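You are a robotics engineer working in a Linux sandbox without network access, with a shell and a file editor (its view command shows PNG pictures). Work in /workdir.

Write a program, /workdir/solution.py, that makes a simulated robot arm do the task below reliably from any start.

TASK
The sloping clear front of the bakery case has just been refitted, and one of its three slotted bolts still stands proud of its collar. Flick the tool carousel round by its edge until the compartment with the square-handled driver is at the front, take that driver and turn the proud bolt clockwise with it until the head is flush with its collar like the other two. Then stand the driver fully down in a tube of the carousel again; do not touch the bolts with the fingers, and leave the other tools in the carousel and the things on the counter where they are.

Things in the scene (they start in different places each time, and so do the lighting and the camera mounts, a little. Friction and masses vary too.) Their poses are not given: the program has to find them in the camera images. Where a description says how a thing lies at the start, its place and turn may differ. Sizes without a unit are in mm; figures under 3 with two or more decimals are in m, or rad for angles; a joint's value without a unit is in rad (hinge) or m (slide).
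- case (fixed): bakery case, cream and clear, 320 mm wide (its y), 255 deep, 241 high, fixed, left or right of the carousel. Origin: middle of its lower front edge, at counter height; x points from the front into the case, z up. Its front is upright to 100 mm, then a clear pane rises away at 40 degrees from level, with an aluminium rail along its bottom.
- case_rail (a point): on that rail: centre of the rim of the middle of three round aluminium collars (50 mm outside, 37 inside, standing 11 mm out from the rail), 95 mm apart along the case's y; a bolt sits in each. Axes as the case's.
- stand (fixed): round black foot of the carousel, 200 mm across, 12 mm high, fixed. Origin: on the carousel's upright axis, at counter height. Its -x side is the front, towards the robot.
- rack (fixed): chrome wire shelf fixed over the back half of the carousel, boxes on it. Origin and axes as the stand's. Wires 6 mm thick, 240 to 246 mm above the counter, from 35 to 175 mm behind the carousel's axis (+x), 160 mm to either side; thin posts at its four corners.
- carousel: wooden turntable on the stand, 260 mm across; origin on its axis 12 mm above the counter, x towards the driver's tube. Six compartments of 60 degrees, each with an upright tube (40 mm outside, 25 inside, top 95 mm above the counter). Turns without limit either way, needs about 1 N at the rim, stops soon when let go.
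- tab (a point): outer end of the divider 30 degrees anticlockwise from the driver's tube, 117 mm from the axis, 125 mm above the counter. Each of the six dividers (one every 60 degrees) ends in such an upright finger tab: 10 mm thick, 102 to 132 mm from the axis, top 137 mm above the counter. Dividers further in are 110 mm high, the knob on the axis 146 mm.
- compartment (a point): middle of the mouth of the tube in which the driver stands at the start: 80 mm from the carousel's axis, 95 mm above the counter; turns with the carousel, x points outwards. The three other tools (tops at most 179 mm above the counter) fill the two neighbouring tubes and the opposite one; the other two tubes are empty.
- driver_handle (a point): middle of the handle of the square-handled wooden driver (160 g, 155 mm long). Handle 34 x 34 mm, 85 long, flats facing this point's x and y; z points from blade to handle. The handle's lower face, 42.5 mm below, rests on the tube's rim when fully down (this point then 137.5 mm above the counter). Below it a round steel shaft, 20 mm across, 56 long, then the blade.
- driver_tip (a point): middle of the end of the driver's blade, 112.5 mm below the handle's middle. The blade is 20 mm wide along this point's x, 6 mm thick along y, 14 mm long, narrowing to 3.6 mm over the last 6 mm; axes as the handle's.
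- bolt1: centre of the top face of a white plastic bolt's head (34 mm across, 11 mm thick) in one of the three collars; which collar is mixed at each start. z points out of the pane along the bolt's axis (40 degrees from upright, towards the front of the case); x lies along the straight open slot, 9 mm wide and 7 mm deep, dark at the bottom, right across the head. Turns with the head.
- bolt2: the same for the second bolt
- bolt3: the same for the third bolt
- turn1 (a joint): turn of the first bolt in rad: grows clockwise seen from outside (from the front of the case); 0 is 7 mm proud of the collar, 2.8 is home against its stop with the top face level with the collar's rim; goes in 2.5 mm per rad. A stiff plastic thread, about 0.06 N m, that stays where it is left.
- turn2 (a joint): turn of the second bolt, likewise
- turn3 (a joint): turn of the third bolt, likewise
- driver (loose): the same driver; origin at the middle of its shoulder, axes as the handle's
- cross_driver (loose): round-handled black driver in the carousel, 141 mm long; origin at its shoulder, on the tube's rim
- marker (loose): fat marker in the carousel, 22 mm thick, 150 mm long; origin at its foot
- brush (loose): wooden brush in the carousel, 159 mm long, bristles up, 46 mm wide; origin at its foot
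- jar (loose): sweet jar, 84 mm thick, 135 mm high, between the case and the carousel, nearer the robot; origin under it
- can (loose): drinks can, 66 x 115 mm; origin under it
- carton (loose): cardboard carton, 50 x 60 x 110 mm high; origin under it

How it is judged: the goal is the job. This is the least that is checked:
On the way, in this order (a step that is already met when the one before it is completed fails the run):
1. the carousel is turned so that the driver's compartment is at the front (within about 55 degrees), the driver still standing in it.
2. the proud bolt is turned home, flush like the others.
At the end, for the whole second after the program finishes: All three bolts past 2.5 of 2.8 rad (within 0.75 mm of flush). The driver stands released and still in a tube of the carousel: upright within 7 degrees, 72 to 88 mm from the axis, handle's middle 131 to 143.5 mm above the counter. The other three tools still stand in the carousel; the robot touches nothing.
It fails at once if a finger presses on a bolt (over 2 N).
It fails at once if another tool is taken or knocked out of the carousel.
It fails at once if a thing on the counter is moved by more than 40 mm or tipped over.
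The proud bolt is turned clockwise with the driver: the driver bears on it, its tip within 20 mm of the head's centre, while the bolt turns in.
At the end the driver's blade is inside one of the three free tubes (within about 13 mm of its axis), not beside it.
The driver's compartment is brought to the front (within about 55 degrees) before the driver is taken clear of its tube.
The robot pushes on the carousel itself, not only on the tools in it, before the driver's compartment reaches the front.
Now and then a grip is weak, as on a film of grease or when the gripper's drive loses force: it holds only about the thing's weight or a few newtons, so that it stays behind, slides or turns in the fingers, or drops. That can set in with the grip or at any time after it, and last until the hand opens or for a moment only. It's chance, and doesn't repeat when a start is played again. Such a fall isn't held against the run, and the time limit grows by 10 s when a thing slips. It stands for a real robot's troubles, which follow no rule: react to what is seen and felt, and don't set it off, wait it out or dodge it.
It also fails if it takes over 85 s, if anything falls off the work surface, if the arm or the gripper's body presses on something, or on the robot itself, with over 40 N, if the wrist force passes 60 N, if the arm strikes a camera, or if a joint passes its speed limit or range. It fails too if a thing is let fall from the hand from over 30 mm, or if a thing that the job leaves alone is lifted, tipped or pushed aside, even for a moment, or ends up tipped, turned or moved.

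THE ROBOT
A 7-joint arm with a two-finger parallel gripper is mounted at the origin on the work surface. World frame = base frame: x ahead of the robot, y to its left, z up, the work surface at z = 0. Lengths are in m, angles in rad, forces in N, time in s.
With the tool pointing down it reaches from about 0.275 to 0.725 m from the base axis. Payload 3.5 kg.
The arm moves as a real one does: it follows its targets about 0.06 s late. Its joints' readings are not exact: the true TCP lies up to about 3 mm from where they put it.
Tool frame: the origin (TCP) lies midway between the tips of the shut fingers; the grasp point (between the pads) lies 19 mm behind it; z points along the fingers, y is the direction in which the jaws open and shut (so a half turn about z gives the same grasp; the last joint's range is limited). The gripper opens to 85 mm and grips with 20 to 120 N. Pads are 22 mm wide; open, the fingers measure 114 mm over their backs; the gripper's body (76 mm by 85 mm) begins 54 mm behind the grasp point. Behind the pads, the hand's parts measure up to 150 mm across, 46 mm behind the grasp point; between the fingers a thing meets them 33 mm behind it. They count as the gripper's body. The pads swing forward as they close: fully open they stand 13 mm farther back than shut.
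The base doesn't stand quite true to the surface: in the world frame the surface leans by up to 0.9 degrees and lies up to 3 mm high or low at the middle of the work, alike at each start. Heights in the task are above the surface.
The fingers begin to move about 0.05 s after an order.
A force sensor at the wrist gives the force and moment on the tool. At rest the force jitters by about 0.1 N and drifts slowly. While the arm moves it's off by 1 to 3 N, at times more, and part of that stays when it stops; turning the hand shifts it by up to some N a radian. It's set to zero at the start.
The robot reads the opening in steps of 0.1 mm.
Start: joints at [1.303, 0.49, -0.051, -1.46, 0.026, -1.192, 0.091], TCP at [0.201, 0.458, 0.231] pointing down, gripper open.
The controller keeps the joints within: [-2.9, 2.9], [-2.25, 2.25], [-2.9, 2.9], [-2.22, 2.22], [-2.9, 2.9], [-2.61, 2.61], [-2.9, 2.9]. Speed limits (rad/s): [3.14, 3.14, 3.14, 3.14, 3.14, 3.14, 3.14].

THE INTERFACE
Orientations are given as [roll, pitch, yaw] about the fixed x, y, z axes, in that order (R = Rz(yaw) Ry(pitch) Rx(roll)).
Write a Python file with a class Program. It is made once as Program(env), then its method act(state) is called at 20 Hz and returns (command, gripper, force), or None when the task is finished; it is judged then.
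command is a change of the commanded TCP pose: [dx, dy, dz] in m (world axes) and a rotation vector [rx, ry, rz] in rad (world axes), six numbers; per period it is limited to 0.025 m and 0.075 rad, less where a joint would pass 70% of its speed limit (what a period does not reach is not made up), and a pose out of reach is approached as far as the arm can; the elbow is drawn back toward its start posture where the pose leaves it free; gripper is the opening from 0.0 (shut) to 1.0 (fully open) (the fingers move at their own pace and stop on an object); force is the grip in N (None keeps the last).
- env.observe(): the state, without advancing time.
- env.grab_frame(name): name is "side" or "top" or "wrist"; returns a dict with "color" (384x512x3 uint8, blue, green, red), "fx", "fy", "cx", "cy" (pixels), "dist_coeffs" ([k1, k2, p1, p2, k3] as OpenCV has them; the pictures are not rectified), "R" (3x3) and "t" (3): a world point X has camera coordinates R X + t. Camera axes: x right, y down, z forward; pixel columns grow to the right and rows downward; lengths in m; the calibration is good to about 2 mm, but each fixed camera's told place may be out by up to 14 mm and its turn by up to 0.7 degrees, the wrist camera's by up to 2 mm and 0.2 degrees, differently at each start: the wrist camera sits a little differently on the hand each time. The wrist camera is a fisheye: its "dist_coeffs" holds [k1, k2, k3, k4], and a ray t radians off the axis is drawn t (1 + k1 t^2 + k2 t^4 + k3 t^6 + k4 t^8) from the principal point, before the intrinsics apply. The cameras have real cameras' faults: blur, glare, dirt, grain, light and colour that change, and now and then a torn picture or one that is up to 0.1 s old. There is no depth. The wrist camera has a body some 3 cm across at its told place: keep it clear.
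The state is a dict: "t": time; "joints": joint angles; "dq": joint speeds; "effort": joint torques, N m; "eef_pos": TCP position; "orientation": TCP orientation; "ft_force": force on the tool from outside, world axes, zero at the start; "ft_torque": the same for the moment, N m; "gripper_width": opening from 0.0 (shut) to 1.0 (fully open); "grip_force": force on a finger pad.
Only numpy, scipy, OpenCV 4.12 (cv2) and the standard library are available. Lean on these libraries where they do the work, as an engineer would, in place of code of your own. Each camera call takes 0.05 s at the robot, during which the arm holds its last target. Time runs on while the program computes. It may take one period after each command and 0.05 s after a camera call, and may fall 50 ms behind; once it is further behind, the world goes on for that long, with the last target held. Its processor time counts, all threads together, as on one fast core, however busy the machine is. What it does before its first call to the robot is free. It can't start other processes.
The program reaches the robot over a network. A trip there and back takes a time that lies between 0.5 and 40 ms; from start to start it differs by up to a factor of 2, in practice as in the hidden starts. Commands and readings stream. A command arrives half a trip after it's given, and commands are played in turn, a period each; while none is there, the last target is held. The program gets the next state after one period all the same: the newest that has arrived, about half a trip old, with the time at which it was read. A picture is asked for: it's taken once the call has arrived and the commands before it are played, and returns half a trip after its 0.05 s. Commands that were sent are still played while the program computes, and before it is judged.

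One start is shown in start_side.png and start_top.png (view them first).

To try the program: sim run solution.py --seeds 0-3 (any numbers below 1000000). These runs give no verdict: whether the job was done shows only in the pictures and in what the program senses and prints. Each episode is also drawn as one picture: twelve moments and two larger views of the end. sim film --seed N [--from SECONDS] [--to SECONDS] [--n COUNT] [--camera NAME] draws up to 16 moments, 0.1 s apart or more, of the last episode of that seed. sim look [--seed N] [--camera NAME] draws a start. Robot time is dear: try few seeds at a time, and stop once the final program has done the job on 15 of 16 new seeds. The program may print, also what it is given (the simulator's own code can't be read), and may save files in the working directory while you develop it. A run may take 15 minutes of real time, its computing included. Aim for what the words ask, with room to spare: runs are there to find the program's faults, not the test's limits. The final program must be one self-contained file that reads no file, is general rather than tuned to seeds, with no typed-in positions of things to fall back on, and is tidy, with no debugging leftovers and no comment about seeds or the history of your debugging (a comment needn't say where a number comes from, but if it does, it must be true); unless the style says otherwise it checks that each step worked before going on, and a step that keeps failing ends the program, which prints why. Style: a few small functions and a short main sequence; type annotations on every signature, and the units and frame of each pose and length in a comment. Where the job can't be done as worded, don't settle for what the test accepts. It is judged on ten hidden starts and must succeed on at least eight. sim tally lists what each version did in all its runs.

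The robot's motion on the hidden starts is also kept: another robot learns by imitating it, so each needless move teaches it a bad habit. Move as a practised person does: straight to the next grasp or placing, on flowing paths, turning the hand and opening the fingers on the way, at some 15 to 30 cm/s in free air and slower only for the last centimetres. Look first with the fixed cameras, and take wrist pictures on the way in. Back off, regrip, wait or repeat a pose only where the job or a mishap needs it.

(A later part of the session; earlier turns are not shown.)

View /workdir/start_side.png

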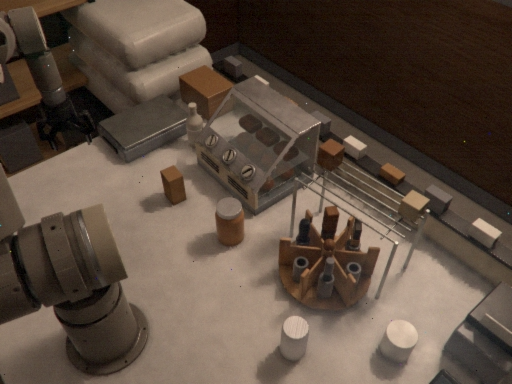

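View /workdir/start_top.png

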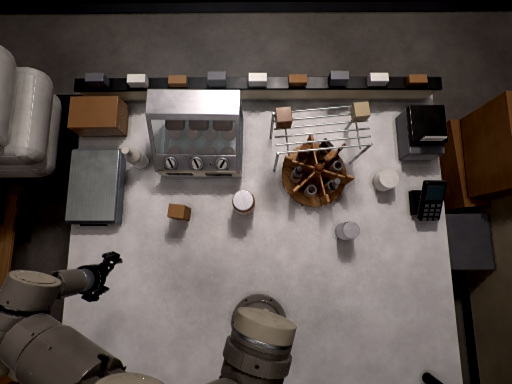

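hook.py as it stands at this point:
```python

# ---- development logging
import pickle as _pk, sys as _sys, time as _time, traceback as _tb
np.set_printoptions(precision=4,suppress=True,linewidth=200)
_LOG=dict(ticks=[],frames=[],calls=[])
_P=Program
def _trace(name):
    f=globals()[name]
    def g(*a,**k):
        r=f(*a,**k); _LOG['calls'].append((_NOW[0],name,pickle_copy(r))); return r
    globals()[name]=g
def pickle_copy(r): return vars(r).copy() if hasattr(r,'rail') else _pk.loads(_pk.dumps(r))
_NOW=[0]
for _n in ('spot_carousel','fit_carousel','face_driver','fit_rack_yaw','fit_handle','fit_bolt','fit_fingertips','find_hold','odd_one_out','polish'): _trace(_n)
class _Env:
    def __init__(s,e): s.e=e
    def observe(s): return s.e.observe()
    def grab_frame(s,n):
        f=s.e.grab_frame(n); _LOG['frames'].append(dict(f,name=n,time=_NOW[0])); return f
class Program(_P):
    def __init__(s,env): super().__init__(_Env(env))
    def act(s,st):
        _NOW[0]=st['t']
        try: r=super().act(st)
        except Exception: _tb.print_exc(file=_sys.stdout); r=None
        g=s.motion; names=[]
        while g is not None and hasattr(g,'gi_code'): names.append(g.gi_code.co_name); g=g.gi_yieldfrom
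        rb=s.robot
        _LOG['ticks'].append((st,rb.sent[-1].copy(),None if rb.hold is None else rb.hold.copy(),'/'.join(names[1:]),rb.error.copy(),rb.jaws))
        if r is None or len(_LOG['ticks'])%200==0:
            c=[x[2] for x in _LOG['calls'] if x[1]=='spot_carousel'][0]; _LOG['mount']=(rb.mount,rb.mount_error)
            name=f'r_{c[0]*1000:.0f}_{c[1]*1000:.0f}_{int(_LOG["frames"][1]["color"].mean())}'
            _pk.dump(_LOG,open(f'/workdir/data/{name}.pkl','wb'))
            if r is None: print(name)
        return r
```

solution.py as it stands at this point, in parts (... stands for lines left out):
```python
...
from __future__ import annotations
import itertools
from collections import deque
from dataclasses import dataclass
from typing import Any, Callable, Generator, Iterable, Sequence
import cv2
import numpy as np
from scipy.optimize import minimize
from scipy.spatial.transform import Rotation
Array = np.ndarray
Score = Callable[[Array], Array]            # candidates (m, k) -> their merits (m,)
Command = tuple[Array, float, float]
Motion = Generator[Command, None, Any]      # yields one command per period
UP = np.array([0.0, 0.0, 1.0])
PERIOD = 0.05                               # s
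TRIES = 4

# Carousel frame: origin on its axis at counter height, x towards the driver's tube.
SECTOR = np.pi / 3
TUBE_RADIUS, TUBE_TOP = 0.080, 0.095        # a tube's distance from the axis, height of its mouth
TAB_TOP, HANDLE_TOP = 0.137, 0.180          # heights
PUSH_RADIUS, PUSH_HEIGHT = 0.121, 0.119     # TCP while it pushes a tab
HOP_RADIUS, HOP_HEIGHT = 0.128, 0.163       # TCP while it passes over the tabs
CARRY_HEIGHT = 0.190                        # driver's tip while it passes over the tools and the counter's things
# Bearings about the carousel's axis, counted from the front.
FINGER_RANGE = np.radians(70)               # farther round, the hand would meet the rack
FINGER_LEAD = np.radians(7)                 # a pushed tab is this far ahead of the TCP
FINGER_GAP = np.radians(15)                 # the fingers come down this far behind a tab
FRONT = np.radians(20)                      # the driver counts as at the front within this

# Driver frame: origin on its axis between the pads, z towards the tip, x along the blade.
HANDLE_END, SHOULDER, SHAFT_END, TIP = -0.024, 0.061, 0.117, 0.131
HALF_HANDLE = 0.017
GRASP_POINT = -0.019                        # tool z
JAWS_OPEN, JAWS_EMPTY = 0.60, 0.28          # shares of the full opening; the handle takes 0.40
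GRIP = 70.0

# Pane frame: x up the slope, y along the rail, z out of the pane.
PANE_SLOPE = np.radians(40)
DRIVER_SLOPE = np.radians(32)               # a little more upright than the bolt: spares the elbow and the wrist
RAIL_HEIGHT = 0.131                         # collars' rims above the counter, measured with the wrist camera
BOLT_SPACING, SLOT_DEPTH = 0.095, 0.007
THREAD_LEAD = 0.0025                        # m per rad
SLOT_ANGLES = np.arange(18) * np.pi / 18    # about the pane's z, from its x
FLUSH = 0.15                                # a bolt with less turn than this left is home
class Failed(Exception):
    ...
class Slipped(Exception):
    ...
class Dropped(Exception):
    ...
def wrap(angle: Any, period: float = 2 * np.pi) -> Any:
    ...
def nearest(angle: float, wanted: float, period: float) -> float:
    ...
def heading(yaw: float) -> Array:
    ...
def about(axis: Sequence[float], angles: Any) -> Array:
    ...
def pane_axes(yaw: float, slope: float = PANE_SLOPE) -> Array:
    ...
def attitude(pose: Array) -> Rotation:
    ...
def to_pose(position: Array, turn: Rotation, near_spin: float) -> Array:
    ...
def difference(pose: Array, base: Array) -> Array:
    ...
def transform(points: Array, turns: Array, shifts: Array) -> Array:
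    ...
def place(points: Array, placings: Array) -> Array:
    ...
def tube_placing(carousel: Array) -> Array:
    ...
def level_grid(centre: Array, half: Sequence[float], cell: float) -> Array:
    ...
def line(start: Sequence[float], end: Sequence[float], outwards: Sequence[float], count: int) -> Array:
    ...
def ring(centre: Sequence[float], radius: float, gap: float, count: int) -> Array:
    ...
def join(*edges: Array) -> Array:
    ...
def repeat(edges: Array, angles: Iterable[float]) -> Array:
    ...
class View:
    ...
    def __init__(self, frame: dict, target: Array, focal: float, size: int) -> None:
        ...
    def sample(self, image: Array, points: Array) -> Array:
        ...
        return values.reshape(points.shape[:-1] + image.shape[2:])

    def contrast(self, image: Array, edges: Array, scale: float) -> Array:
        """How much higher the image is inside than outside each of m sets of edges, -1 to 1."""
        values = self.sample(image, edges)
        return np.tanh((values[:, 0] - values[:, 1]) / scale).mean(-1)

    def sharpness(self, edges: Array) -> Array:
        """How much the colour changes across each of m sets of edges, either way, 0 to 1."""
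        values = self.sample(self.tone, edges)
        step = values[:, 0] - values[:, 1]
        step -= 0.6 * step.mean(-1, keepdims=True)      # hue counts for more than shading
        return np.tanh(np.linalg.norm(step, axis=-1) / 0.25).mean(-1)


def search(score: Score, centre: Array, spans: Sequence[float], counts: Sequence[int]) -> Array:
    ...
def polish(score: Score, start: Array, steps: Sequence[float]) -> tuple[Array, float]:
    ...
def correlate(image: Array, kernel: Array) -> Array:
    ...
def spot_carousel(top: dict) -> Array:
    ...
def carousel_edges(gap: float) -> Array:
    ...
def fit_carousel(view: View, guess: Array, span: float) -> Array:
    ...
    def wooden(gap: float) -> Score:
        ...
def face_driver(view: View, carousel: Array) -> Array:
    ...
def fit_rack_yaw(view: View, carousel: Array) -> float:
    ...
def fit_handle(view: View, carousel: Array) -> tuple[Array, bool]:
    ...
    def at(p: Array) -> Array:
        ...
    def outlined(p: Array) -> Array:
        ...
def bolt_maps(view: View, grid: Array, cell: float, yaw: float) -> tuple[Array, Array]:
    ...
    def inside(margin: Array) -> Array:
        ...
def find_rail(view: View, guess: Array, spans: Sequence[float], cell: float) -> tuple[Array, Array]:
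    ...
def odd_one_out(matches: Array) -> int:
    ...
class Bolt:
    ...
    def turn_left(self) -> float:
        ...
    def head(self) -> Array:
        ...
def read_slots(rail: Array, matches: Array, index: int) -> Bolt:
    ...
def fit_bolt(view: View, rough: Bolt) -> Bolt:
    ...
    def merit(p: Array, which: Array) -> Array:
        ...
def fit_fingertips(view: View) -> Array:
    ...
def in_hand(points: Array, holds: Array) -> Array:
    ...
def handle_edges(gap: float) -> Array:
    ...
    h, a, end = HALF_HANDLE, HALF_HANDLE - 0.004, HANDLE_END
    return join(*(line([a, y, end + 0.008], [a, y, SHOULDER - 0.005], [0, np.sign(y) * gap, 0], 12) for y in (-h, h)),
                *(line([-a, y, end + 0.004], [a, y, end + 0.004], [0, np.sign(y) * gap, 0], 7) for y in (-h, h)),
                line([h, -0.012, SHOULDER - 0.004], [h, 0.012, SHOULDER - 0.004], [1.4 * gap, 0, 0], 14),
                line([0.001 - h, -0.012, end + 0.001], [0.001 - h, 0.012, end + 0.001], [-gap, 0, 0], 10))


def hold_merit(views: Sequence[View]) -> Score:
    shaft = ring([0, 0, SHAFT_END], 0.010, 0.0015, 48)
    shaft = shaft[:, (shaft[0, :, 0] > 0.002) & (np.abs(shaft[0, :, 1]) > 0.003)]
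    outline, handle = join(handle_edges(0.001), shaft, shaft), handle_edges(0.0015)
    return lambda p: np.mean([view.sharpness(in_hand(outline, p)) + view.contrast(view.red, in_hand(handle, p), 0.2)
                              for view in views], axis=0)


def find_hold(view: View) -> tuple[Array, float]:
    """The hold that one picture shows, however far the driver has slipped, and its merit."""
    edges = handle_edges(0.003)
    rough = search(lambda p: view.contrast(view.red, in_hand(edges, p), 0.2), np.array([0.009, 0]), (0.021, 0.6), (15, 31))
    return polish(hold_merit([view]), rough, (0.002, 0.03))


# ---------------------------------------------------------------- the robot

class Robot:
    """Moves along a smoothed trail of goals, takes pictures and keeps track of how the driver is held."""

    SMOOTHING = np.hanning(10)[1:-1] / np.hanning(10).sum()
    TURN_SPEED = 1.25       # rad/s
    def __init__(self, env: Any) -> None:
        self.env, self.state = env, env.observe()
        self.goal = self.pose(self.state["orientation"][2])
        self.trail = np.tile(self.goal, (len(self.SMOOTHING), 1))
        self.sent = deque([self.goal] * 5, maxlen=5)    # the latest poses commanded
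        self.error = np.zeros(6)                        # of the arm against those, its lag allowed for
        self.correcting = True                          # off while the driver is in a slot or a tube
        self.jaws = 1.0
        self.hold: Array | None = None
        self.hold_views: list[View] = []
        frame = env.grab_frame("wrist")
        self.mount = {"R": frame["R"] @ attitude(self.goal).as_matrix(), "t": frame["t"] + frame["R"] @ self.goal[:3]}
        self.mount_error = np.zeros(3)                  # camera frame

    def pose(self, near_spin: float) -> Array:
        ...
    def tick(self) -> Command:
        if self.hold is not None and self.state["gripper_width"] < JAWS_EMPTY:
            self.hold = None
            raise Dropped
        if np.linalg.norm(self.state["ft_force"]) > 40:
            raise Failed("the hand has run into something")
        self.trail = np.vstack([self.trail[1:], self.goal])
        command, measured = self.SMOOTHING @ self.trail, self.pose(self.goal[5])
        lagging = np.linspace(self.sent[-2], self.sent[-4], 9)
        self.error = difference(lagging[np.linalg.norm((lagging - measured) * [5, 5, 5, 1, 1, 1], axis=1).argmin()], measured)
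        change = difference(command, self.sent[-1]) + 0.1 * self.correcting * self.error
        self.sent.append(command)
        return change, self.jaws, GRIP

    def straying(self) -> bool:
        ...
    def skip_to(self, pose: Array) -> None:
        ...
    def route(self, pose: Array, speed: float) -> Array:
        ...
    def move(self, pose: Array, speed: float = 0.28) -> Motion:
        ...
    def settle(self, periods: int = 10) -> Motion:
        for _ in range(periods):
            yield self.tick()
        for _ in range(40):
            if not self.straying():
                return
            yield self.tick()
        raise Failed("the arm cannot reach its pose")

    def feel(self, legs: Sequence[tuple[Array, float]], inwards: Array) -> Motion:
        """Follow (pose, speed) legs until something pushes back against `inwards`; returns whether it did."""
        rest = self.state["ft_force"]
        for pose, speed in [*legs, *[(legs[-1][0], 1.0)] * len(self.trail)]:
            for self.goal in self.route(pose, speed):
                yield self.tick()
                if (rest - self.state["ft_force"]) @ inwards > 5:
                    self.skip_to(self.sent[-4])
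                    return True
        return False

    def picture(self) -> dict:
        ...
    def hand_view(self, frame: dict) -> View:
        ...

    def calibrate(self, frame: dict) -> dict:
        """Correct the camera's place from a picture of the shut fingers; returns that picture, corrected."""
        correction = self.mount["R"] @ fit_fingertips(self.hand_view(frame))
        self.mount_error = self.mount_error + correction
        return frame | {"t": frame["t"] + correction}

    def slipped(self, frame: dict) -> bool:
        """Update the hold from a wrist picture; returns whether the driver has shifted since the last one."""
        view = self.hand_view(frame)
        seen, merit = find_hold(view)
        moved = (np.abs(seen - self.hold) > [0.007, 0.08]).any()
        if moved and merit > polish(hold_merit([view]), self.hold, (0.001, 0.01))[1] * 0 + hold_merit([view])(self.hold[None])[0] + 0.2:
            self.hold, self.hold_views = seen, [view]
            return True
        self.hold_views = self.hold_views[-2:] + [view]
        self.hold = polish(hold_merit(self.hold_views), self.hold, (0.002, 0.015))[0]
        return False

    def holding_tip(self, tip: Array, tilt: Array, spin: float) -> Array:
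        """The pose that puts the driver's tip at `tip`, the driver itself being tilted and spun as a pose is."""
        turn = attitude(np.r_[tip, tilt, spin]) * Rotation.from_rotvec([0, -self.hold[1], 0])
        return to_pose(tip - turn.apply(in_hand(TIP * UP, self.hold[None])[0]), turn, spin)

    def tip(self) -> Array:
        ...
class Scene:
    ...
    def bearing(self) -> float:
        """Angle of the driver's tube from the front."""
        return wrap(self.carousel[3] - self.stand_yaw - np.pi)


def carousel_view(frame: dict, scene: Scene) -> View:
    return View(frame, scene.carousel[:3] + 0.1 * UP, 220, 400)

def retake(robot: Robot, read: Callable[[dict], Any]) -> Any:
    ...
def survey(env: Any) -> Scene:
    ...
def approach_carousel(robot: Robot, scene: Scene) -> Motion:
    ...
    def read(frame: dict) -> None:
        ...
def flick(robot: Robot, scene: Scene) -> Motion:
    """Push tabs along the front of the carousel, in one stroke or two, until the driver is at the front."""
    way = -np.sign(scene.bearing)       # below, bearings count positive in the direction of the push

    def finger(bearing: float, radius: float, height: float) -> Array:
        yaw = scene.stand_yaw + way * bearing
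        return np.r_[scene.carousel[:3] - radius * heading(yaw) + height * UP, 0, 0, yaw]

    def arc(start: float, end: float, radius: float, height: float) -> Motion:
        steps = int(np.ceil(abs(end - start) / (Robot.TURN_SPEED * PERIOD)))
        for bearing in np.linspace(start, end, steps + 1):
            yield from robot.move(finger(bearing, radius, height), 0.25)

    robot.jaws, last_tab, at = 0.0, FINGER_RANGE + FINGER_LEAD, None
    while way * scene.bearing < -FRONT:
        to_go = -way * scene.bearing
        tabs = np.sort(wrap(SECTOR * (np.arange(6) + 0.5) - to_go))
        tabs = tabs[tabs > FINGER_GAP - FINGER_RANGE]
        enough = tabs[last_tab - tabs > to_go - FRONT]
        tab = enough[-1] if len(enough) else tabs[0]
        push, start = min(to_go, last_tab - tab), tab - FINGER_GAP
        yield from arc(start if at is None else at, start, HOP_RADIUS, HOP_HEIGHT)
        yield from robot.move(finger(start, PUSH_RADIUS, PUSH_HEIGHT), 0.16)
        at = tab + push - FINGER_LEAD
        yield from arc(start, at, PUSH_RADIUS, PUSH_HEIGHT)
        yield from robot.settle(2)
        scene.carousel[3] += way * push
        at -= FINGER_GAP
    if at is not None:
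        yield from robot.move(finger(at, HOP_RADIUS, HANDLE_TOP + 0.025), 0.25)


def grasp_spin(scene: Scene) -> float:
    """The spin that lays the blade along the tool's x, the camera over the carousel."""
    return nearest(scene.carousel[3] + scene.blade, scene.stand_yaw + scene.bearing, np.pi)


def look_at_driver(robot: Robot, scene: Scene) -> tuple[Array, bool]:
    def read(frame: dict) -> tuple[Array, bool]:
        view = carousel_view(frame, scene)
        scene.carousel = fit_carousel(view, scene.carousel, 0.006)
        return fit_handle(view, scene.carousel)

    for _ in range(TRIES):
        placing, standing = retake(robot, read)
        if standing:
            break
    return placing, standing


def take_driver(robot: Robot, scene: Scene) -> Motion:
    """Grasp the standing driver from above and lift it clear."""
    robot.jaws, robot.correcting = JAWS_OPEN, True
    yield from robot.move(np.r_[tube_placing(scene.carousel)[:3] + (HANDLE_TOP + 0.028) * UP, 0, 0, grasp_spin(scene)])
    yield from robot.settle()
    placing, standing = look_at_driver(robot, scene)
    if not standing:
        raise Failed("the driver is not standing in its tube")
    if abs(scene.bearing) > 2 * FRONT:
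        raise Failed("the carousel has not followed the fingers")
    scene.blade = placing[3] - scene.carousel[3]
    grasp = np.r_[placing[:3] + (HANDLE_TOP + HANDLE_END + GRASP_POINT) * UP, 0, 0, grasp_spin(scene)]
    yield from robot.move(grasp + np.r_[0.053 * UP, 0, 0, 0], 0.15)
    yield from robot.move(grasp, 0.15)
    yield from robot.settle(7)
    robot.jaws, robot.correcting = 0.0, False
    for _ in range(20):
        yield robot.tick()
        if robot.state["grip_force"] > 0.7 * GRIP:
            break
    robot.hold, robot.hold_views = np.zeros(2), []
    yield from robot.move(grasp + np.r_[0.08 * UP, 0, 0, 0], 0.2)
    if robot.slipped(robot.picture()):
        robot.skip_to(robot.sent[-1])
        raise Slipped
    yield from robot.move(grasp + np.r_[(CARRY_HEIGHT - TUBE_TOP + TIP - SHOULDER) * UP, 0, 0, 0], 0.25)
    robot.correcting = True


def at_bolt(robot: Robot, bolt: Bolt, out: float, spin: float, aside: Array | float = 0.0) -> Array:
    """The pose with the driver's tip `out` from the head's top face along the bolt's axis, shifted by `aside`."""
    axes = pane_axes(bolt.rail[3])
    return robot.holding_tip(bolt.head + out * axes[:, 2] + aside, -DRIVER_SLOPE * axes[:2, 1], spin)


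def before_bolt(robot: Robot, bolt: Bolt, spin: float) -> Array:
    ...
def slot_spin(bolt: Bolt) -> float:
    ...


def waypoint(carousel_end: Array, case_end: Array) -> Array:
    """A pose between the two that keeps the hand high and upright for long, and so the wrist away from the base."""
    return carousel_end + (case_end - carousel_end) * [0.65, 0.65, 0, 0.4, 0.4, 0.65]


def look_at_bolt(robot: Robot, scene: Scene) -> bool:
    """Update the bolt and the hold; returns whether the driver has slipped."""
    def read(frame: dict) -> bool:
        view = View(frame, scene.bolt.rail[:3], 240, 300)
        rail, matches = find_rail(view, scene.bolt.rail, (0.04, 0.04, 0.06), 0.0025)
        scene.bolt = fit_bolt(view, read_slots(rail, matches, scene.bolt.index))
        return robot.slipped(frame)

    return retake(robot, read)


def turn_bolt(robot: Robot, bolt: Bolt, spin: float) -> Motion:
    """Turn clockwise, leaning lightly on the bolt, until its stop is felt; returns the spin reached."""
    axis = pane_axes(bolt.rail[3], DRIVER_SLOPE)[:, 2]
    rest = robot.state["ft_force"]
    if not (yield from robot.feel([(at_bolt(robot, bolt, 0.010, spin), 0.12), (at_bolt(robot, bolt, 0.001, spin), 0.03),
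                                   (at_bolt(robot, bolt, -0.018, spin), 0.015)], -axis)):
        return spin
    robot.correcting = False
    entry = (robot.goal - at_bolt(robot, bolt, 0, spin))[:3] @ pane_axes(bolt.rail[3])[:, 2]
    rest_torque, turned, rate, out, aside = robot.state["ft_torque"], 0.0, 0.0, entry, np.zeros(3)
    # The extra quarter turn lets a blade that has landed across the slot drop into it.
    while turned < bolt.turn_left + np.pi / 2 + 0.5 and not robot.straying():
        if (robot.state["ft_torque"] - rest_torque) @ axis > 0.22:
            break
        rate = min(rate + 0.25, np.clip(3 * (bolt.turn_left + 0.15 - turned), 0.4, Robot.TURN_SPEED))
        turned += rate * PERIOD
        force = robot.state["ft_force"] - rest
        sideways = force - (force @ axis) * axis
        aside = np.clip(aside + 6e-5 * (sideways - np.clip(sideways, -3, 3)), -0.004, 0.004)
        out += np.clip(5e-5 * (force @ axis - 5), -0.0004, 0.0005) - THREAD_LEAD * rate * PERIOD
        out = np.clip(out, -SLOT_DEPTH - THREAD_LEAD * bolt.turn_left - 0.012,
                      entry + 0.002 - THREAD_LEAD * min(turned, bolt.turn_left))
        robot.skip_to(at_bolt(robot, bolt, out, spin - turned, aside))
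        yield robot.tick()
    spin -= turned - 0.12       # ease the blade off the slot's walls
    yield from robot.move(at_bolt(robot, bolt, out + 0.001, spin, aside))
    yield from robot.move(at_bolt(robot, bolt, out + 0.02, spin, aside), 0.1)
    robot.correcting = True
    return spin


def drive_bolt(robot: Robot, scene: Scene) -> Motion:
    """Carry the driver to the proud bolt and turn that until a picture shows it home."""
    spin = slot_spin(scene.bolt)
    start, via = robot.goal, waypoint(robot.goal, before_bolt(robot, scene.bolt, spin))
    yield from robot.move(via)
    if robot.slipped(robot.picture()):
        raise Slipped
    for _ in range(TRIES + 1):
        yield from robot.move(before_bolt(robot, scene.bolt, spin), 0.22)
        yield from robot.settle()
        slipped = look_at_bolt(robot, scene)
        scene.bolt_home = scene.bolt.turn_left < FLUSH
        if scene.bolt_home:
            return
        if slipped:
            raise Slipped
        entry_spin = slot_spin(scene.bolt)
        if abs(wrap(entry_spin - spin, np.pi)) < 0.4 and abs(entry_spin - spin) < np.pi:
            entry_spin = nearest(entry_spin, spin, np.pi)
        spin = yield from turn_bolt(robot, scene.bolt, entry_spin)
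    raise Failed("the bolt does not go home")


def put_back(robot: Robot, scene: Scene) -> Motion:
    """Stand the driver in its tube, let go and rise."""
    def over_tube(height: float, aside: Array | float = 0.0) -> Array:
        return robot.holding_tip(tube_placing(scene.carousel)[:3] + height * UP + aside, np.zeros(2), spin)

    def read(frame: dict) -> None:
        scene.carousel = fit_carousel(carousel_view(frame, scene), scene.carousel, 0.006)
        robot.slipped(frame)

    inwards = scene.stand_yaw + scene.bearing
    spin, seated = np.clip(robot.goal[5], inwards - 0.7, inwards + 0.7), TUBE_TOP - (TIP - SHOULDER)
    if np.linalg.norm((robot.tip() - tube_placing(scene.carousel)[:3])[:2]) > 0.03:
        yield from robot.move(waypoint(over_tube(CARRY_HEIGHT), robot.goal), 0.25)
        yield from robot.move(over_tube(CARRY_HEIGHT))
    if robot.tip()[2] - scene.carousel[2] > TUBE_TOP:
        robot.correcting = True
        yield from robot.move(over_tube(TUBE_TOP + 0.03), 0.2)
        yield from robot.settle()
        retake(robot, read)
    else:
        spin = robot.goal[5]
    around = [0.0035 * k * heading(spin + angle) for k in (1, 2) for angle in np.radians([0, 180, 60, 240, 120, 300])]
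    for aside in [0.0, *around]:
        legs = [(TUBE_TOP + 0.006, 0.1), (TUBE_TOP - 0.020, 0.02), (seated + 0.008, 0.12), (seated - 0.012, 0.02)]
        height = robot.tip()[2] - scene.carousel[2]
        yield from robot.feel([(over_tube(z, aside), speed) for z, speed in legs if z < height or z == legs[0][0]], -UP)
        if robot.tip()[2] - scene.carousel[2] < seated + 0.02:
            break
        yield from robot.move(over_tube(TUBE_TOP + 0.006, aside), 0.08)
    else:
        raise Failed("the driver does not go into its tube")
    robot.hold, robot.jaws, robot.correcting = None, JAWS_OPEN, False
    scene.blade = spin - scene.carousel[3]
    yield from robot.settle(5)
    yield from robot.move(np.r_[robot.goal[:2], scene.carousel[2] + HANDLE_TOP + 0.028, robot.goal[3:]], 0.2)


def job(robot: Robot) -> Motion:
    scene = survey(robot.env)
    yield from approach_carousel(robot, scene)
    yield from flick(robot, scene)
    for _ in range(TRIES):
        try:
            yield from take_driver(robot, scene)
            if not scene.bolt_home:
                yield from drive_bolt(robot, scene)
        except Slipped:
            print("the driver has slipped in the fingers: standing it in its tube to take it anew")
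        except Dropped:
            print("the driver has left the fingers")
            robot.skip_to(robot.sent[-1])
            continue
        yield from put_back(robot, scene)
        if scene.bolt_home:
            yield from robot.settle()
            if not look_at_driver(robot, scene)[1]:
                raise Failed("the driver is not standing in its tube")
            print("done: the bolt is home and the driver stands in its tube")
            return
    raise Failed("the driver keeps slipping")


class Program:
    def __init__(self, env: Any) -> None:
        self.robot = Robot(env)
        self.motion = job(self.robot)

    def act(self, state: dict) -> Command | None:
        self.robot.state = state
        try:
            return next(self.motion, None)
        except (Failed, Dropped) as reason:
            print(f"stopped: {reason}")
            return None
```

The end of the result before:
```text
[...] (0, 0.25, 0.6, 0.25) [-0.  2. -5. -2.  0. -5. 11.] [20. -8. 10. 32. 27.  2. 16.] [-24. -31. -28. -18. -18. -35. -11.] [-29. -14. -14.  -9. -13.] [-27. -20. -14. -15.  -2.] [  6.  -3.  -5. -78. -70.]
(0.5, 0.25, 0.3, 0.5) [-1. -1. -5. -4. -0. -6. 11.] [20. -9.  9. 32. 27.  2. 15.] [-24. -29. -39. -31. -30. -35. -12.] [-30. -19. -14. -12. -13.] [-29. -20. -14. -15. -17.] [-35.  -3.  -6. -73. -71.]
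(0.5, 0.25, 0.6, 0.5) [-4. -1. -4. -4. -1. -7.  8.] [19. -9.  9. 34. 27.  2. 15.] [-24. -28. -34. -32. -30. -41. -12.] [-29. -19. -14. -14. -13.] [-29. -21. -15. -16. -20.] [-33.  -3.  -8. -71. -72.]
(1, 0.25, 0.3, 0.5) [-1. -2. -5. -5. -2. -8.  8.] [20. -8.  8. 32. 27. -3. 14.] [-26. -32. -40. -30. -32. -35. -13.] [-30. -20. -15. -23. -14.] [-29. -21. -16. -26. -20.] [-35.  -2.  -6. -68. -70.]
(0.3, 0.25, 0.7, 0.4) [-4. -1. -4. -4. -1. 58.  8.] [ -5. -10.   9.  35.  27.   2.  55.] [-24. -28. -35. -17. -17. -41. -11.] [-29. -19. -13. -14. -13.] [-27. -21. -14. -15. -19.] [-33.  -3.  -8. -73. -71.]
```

```bash
cd /workdir; python3 - <<'E'
import re
s=open('solution.py').read()
def rep(a,b):
    global s
    assert s.count(a)==1,(s.count(a),a)
    s=s.replace(a,b)
def cut(a,b,new):
    global s
    i=s.index(a); j=s.index(b,i); s=s[:i]+new+s[j:]
rep('''    def sharpness(self, edges: Array) -> Array:
        """How much the colour changes across each of m sets of edges, either way, 0 to 1."""''','''    def sharpness(self, edges: Array, shading: float = 0.4, scale: float = 0.25) -> Array:
        """How much the colour changes across each of m sets of edges, 0 to 1; brightness counts by `shading`."""''')
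rep('''        step -= 0.6 * step.mean(-1, keepdims=True)      # hue counts for more than shading
        return np.tanh(np.linalg.norm(step, axis=-1) / 0.25).mean(-1)''','''        step -= (1 - shading) * step.mean(-1, keepdims=True)
        return np.tanh(np.linalg.norm(step, axis=-1) / scale).mean(-1)''')
cut('def hold_merit','# ---------------------------------------------------------------- the robot','''def find_hold(view: View) -> Array:
    """The hold that a picture in the tool frame shows, however far the driver has slipped."""
    def merit(holds: Array) -> Array:
        return (view.sharpness(in_hand(outline, holds), 0.7, 0.5) + 0.25 * view.sharpness(in_hand(shaft, holds), 0.7, 0.5)
                + 0.7 * view.contrast(view.red, in_hand(handle, holds), 0.2))

    outline, handle, wide = (handle_edges(gap) for gap in (0.001, 0.0015, 0.003))
    shaft = ring([0, 0, SHAFT_END], 0.010, 0.0015, 48)
    shaft = shaft[:, (shaft[0, :, 0] > 0.002) & (np.abs(shaft[0, :, 1]) > 0.003)]
    hold = search(lambda p: view.contrast(view.red, in_hand(wide, p), 0.2), np.array([0.009, 0]), (0.021, 0.6), (15, 31))
    return polish(merit, search(merit, hold, (0.005, 0.14), (9, 19)), (0.001, 0.01))[0]


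''')
rep("        self.hold_views: list[View] = []\n","        self.rest_force = np.zeros(3)                   # the sensor's reading at the last standstill\n")
cut('    def slipped(self','    def holding_tip','''    def update_hold(self, frame: dict) -> None:
        """Small differences from the known hold are averaged as noise, larger ones are believed."""
        seen = find_hold(self.hand_view(frame))
        self.hold = seen if (np.abs(seen - self.hold) > [0.003, 0.025]).any() else (seen + self.hold) / 2

    def check_hold(self) -> None:
        if (np.abs(self.hold) > [0.009, 0.12]).any():
            raise Slipped

    def grip_is_weak(self) -> bool:
        return self.hold is not None and self.state["grip_force"] < 0.8 * GRIP

''')
rep("        return change, self.jaws, GRIP\n","        self.grip = HARD_GRIP if self.grip_is_weak() else self.grip\n        return change, self.jaws, self.grip\n")
rep("        self.jaws = 1.0\n","        self.jaws, self.grip = 1.0, GRIP\n")
rep("GRIP = 70.0","GRIP, HARD_GRIP = 70.0, 120.0")
rep('''            if not self.straying():
                return
''','''            if not self.straying():
                self.rest_force = self.state["ft_force"]
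                return
''')
rep('''        rest = self.state["ft_force"]
        for pose, speed in''','''        for pose, speed in''')
rep('''(rest - self.state["ft_force"]) @ inwards > 5:
                    self.skip_to(self.sent[-4])''','''(self.rest_force - self.state["ft_force"]) @ inwards > 4:
                    self.skip_to(self.sent[-4])''')
rep('''    rest = robot.state["ft_force"]
    if not (yield''','''    if not (yield''')
rep('robot.state["ft_force"] - rest\n','robot.state["ft_force"] - robot.rest_force\n')
rep("force @ axis - 5)","force @ axis - 3.5)")
rep('''        return wrap(self.carousel[3] - self.stand_yaw - np.pi)
''','''        return wrap(self.carousel[3] - self.stand_yaw - np.pi)

    def refit_carousel(self, view: View) -> None:
        """The height, which one picture gives least well, is averaged with the one known."""
        self.carousel += (fit_carousel(view, self.carousel, 0.006) - self.carousel) * [1, 1, 0.35, 1]
''')
rep("        scene.carousel = fit_carousel(view, scene.carousel, 0.006)\n","        scene.refit_carousel(view)\n")
cut('def take_driver','def at_bolt','''def visit_driver(robot: Robot, scene: Scene) -> Motion:
    """Hover over the driver's tube with open fingers; returns the driver's placing if it stands there, else None."""
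    def read(frame: dict) -> tuple[Array, bool]:
        view = carousel_view(frame, scene)
        scene.refit_carousel(view)
        return fit_handle(view, scene.carousel)

    robot.jaws, robot.correcting = JAWS_OPEN, True
    yield from robot.move(np.r_[tube_placing(scene.carousel)[:3] + HOVER_HEIGHT * UP, 0, 0, grasp_spin(scene)])
    yield from robot.settle()
    for _ in range(TRIES):
        placing, standing = retake(robot, read)
        if standing:
            scene.blade = placing[3] - scene.carousel[3]
            return placing
    return None


def take_driver(robot: Robot, scene: Scene, driver: Array) -> Motion:
    """Grasp the standing driver from above and lift it clear."""
    def raised(height: float) -> Array:
        return np.r_[driver[:3] + (HANDLE_TOP + HANDLE_END + GRASP_POINT + height) * UP, 0, 0, grasp_spin(scene)]

    yield from robot.move(raised(0.053), 0.15)
    yield from robot.move(raised(0), 0.15)
    yield from robot.settle(7)
    robot.jaws, robot.grip, robot.correcting = 0.0, GRIP, False
    for _ in range(12):
        yield robot.tick()
        if robot.state["grip_force"] > 0.9 * GRIP:
            break
    robot.hold = np.zeros(2)
    yield from robot.move(raised(0.08), 0.2)
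    robot.update_hold(robot.picture())
    robot.check_hold()
    if robot.grip_is_weak():
        raise Slipped
    yield from robot.move(raised(CARRY_HEIGHT - SEATED), 0.25)
    robot.correcting = True


''')
cut('def look_at_driver','def visit_driver','')
rep("CARRY_HEIGHT = 0.190 ","HOVER_HEIGHT = 0.208                        # TCP while it passes over the tools\nSEATED = 0.025                              # driver's tip when it stands fully down\nCARRY_HEIGHT = 0.190 ")
rep("HANDLE_TOP + 0.025), 0.25)","HOVER_HEIGHT), 0.25)")
cut('def look_at_bolt','def turn_bolt','''def look_at_bolt(robot: Robot, scene: Scene) -> None:
    """Update the bolt and the hold from a wrist picture."""
    def read(frame: dict) -> None:
        view = View(frame, scene.bolt.rail[:3], 240, 300)
        rail, matches = find_rail(view, scene.bolt.rail, (0.04, 0.04, 0.06), 0.0025)
        scene.bolt = fit_bolt(view, read_slots(rail, matches, scene.bolt.index))
        robot.update_hold(frame)

    retake(robot, read)


''')
cut('    start, via =','    for _ in range(TRIES + 1)','''    yield from robot.move(waypoint(robot.goal, before_bolt(robot, scene.bolt, spin)))
    robot.update_hold(robot.picture())
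    robot.check_hold()
''')
rep("        slipped = look_at_bolt(robot, scene)\n","        look_at_bolt(robot, scene)\n")
rep("        if slipped:\n            raise Slipped\n","        robot.check_hold()\n")
cut('def put_back','class Program','''def put_back(robot: Robot, scene: Scene) -> Motion:
    """Stand the driver in its tube, let go and rise."""
    def over_tube(height: float, aside: Array | float = 0.0) -> Array:
        return robot.holding_tip(tube_placing(scene.carousel)[:3] + height * UP + aside, np.zeros(2), spin)

    def tip_height() -> float:
        return robot.tip()[2] - scene.carousel[2]

    def read(frame: dict) -> None:
        scene.refit_carousel(carousel_view(frame, scene))
        robot.update_hold(frame)

    robot.skip_to(robot.sent[-1])
    spin, inwards = robot.goal[5], scene.stand_yaw + scene.bearing
    if np.linalg.norm((robot.tip() - tube_placing(scene.carousel)[:3])[:2]) > 0.03:
        spin = np.clip(spin, inwards - 0.7, inwards + 0.7)
        yield from robot.move(waypoint(over_tube(CARRY_HEIGHT), robot.goal), 0.25)
        yield from robot.move(over_tube(CARRY_HEIGHT))
    if tip_height() > TUBE_TOP:
        robot.correcting = True
        yield from robot.move(over_tube(TUBE_TOP + 0.03), 0.2)
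        yield from robot.settle()
        retake(robot, read)
    legs = [(TUBE_TOP + 0.008, 0.1), (TUBE_TOP - 0.020, 0.025), (SEATED + 0.008, 0.12), (SEATED - 0.014, 0.025)]
    for along, across in TUBE_TRIALS:
        aside = 0.001 * (along * heading(spin) + across * heading(spin + np.pi / 2))
        if along or across:
            yield from robot.move(over_tube(TUBE_TOP + 0.010, aside), 0.05)
            yield from robot.settle(6)
        yield from robot.feel([(over_tube(z, aside), speed) for z, speed in legs if z < tip_height()], -UP)
        if tip_height() < SEATED + 0.02:
            break
        yield from robot.move(robot.goal + np.r_[(TUBE_TOP + 0.010 - tip_height()) * UP, 0, 0, 0], 0.08)
    else:
        raise Failed("the driver does not go into its tube")
    robot.hold, robot.jaws, robot.correcting = None, JAWS_OPEN, False
    scene.blade = spin - scene.carousel[3]
    yield from robot.settle(5)
    yield from robot.move(np.r_[robot.goal[:2], scene.carousel[2] + HOVER_HEIGHT, robot.goal[3:]], 0.2)


def job(robot: Robot) -> Motion:
    scene = survey(robot.env)
    yield from approach_carousel(robot, scene)
    yield from flick(robot, scene)
    for _ in range(TRIES + 1):
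        driver = yield from visit_driver(robot, scene)
        if driver is None:
            raise Failed("the driver is not standing in its tube")
        if scene.bolt_home:
            print("done: the bolt is home and the driver stands in its tube")
            return
        try:
            try:
                yield from take_driver(robot, scene, driver)
                yield from drive_bolt(robot, scene)
            except Slipped:
                print("the grip is failing: standing the driver in its tube to take it anew")
            yield from put_back(robot, scene)
        except Dropped:
            print("the driver has left the fingers")
            robot.skip_to(robot.sent[-1])
            yield from robot.move(robot.goal + np.r_[0.03 * UP, 0, 0, 0])
    raise Failed("the driver keeps slipping")


''')
rep("FRONT = np.radians(20) ","FRONT = np.radians(20) ")
rep("# Driver frame:","# Where to try the tip when it meets the tube's rim: mm along and across the blade.\nTUBE_TRIALS = [(0, 0), (3.5, 0), (-3.5, 0), (0, 3), (0, -3), (7, 0), (-7, 0), (10.5, 0), (-10.5, 0)]\n\n# Driver frame:")
rep("except (Failed, Dropped) as reason","except Failed as reason")
open('solution.py','w').write(s)
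E
sed -i 's/p,s=find_hold(v); print(n,round(f\[.time.\],1),p\*1e3,round(s,2))/p=find_hold(v); print(n,round(f["time"],1),p*1e3)/' hand.py
python3 - <<'E'
s=open('/workdir/hook.py').read()
s=s.replace("            if r is None: print(name)","""            if r is None:
                T=_LOG['ticks']; w=[(round(a[0]['t'],1),round(a[0]['grip_force'])) for a,b in zip(T[1:],T) if a[2] is not None and abs(a[0]['grip_force']-b[0]['grip_force'])>9]
                print(name,'grip jumps',w,'holds',[np.round(c[2]*1e3).astype(int).tolist() for c in _LOG['calls'] if c[1]=='find_hold'])""")
open('/workdir/hook.py','w').write(s)
E
cat solution.py hook.py > dev.py; sim run dev.py --seeds 3-8
```

```text
seed 3: ran (39.68 s)
  peaks (forces smoothed over 0.04 s; joint_speed as a share of its limit): {'wrist_N': 17.25, 'joint_speed': 0.45}
  printed:
    the grip is failing: standing the driver in its tube to take it anew
    stopped: the driver does not go into its tube
    r_550_-270_105 grip jumps [(10.5, 69), (10.8, 49), (14.3, 69)] holds [[-2, -36], [-2, -40], [-3, -26], [-2, -30], [-3, 4], [-3, -44]]
seed 4: ran (24.61 s)
  peaks (forces smoothed over 0.04 s; joint_speed as a share of its limit): {'wrist_N': 18.89, 'joint_speed': 0.66}
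  printed:
    done: the bolt is home and the driver stands in its tube
    r_480_270_107 grip jumps [(7.4, 69)] holds [[-2, -25], [-5, -10], [-3, -14], [-6, -11], [-2, -31]]
seed 5: ran (31.27 s)
  peaks (forces smoothed over 0.04 s; joint_speed as a share of its limit): {'wrist_N': 31.85, 'joint_speed': 0.45}
  printed:
    the grip is failing: standing the driver in its tube to take it anew
    done: the bolt is home and the driver stands in its tube
    r_520_-210_138 grip jumps [(11.1, 69), (11.4, 33), (15.0, 69)] holds [[-1, -30], [-2, -19], [-2, -8], [-1, -8], [-1, -11], [-2, 1]]
seed 6: ran (27.07 s)
  peaks (forces smoothed over 0.04 s; joint_speed as a share of its limit): {'wrist_N': 25.33, 'joint_speed': 0.5}
  printed:
    done: the bolt is home and the driver stands in its tube
    r_475_175_110 grip jumps [(8.1, 69)] holds [[-3, -2], [-3, -9], [-3, -14], [-6, 4], [-2, -15]]
seed 7: ran (26.1 s)
  peaks (forces smoothed over 0.04 s; joint_speed as a share of its limit): {'wrist_N': 35.0, 'joint_speed': 0.52}
  printed:
    stopped: the hand has run into something
    r_470_-280_111 grip jumps [(9.7, 69)] holds [[-8, -16], [-7, -11], [-8, -3], [-3, -10], [-7, -11]]
seed 8: ran (29.3 s)
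  peaks (forces smoothed over 0.04 s; joint_speed as a share of its limit): {'wrist_N': 6.92, 'joint_speed': 0.44}
  printed:
    done: the bolt is home and the driver stands in its tube
    r_480_225_84 grip jumps [(9.7, 69)] holds [[-1, -7], [0, 2], [0, 3], [-8, 21], [-3, -17]]
seed 3 drawn, picture: /workdir/pics/film_17_3.png
seed 4 drawn, picture: /workdir/pics/film_17_4.png
seed 5 drawn, picture: /workdir/pics/film_17_5.png
seed 6 drawn, picture: /workdir/pics/film_17_6.png
seed 7 drawn, picture: /workdir/pics/film_17_7.png
seed 8 drawn, picture: /workdir/pics/film_17_8.png
6 run
```

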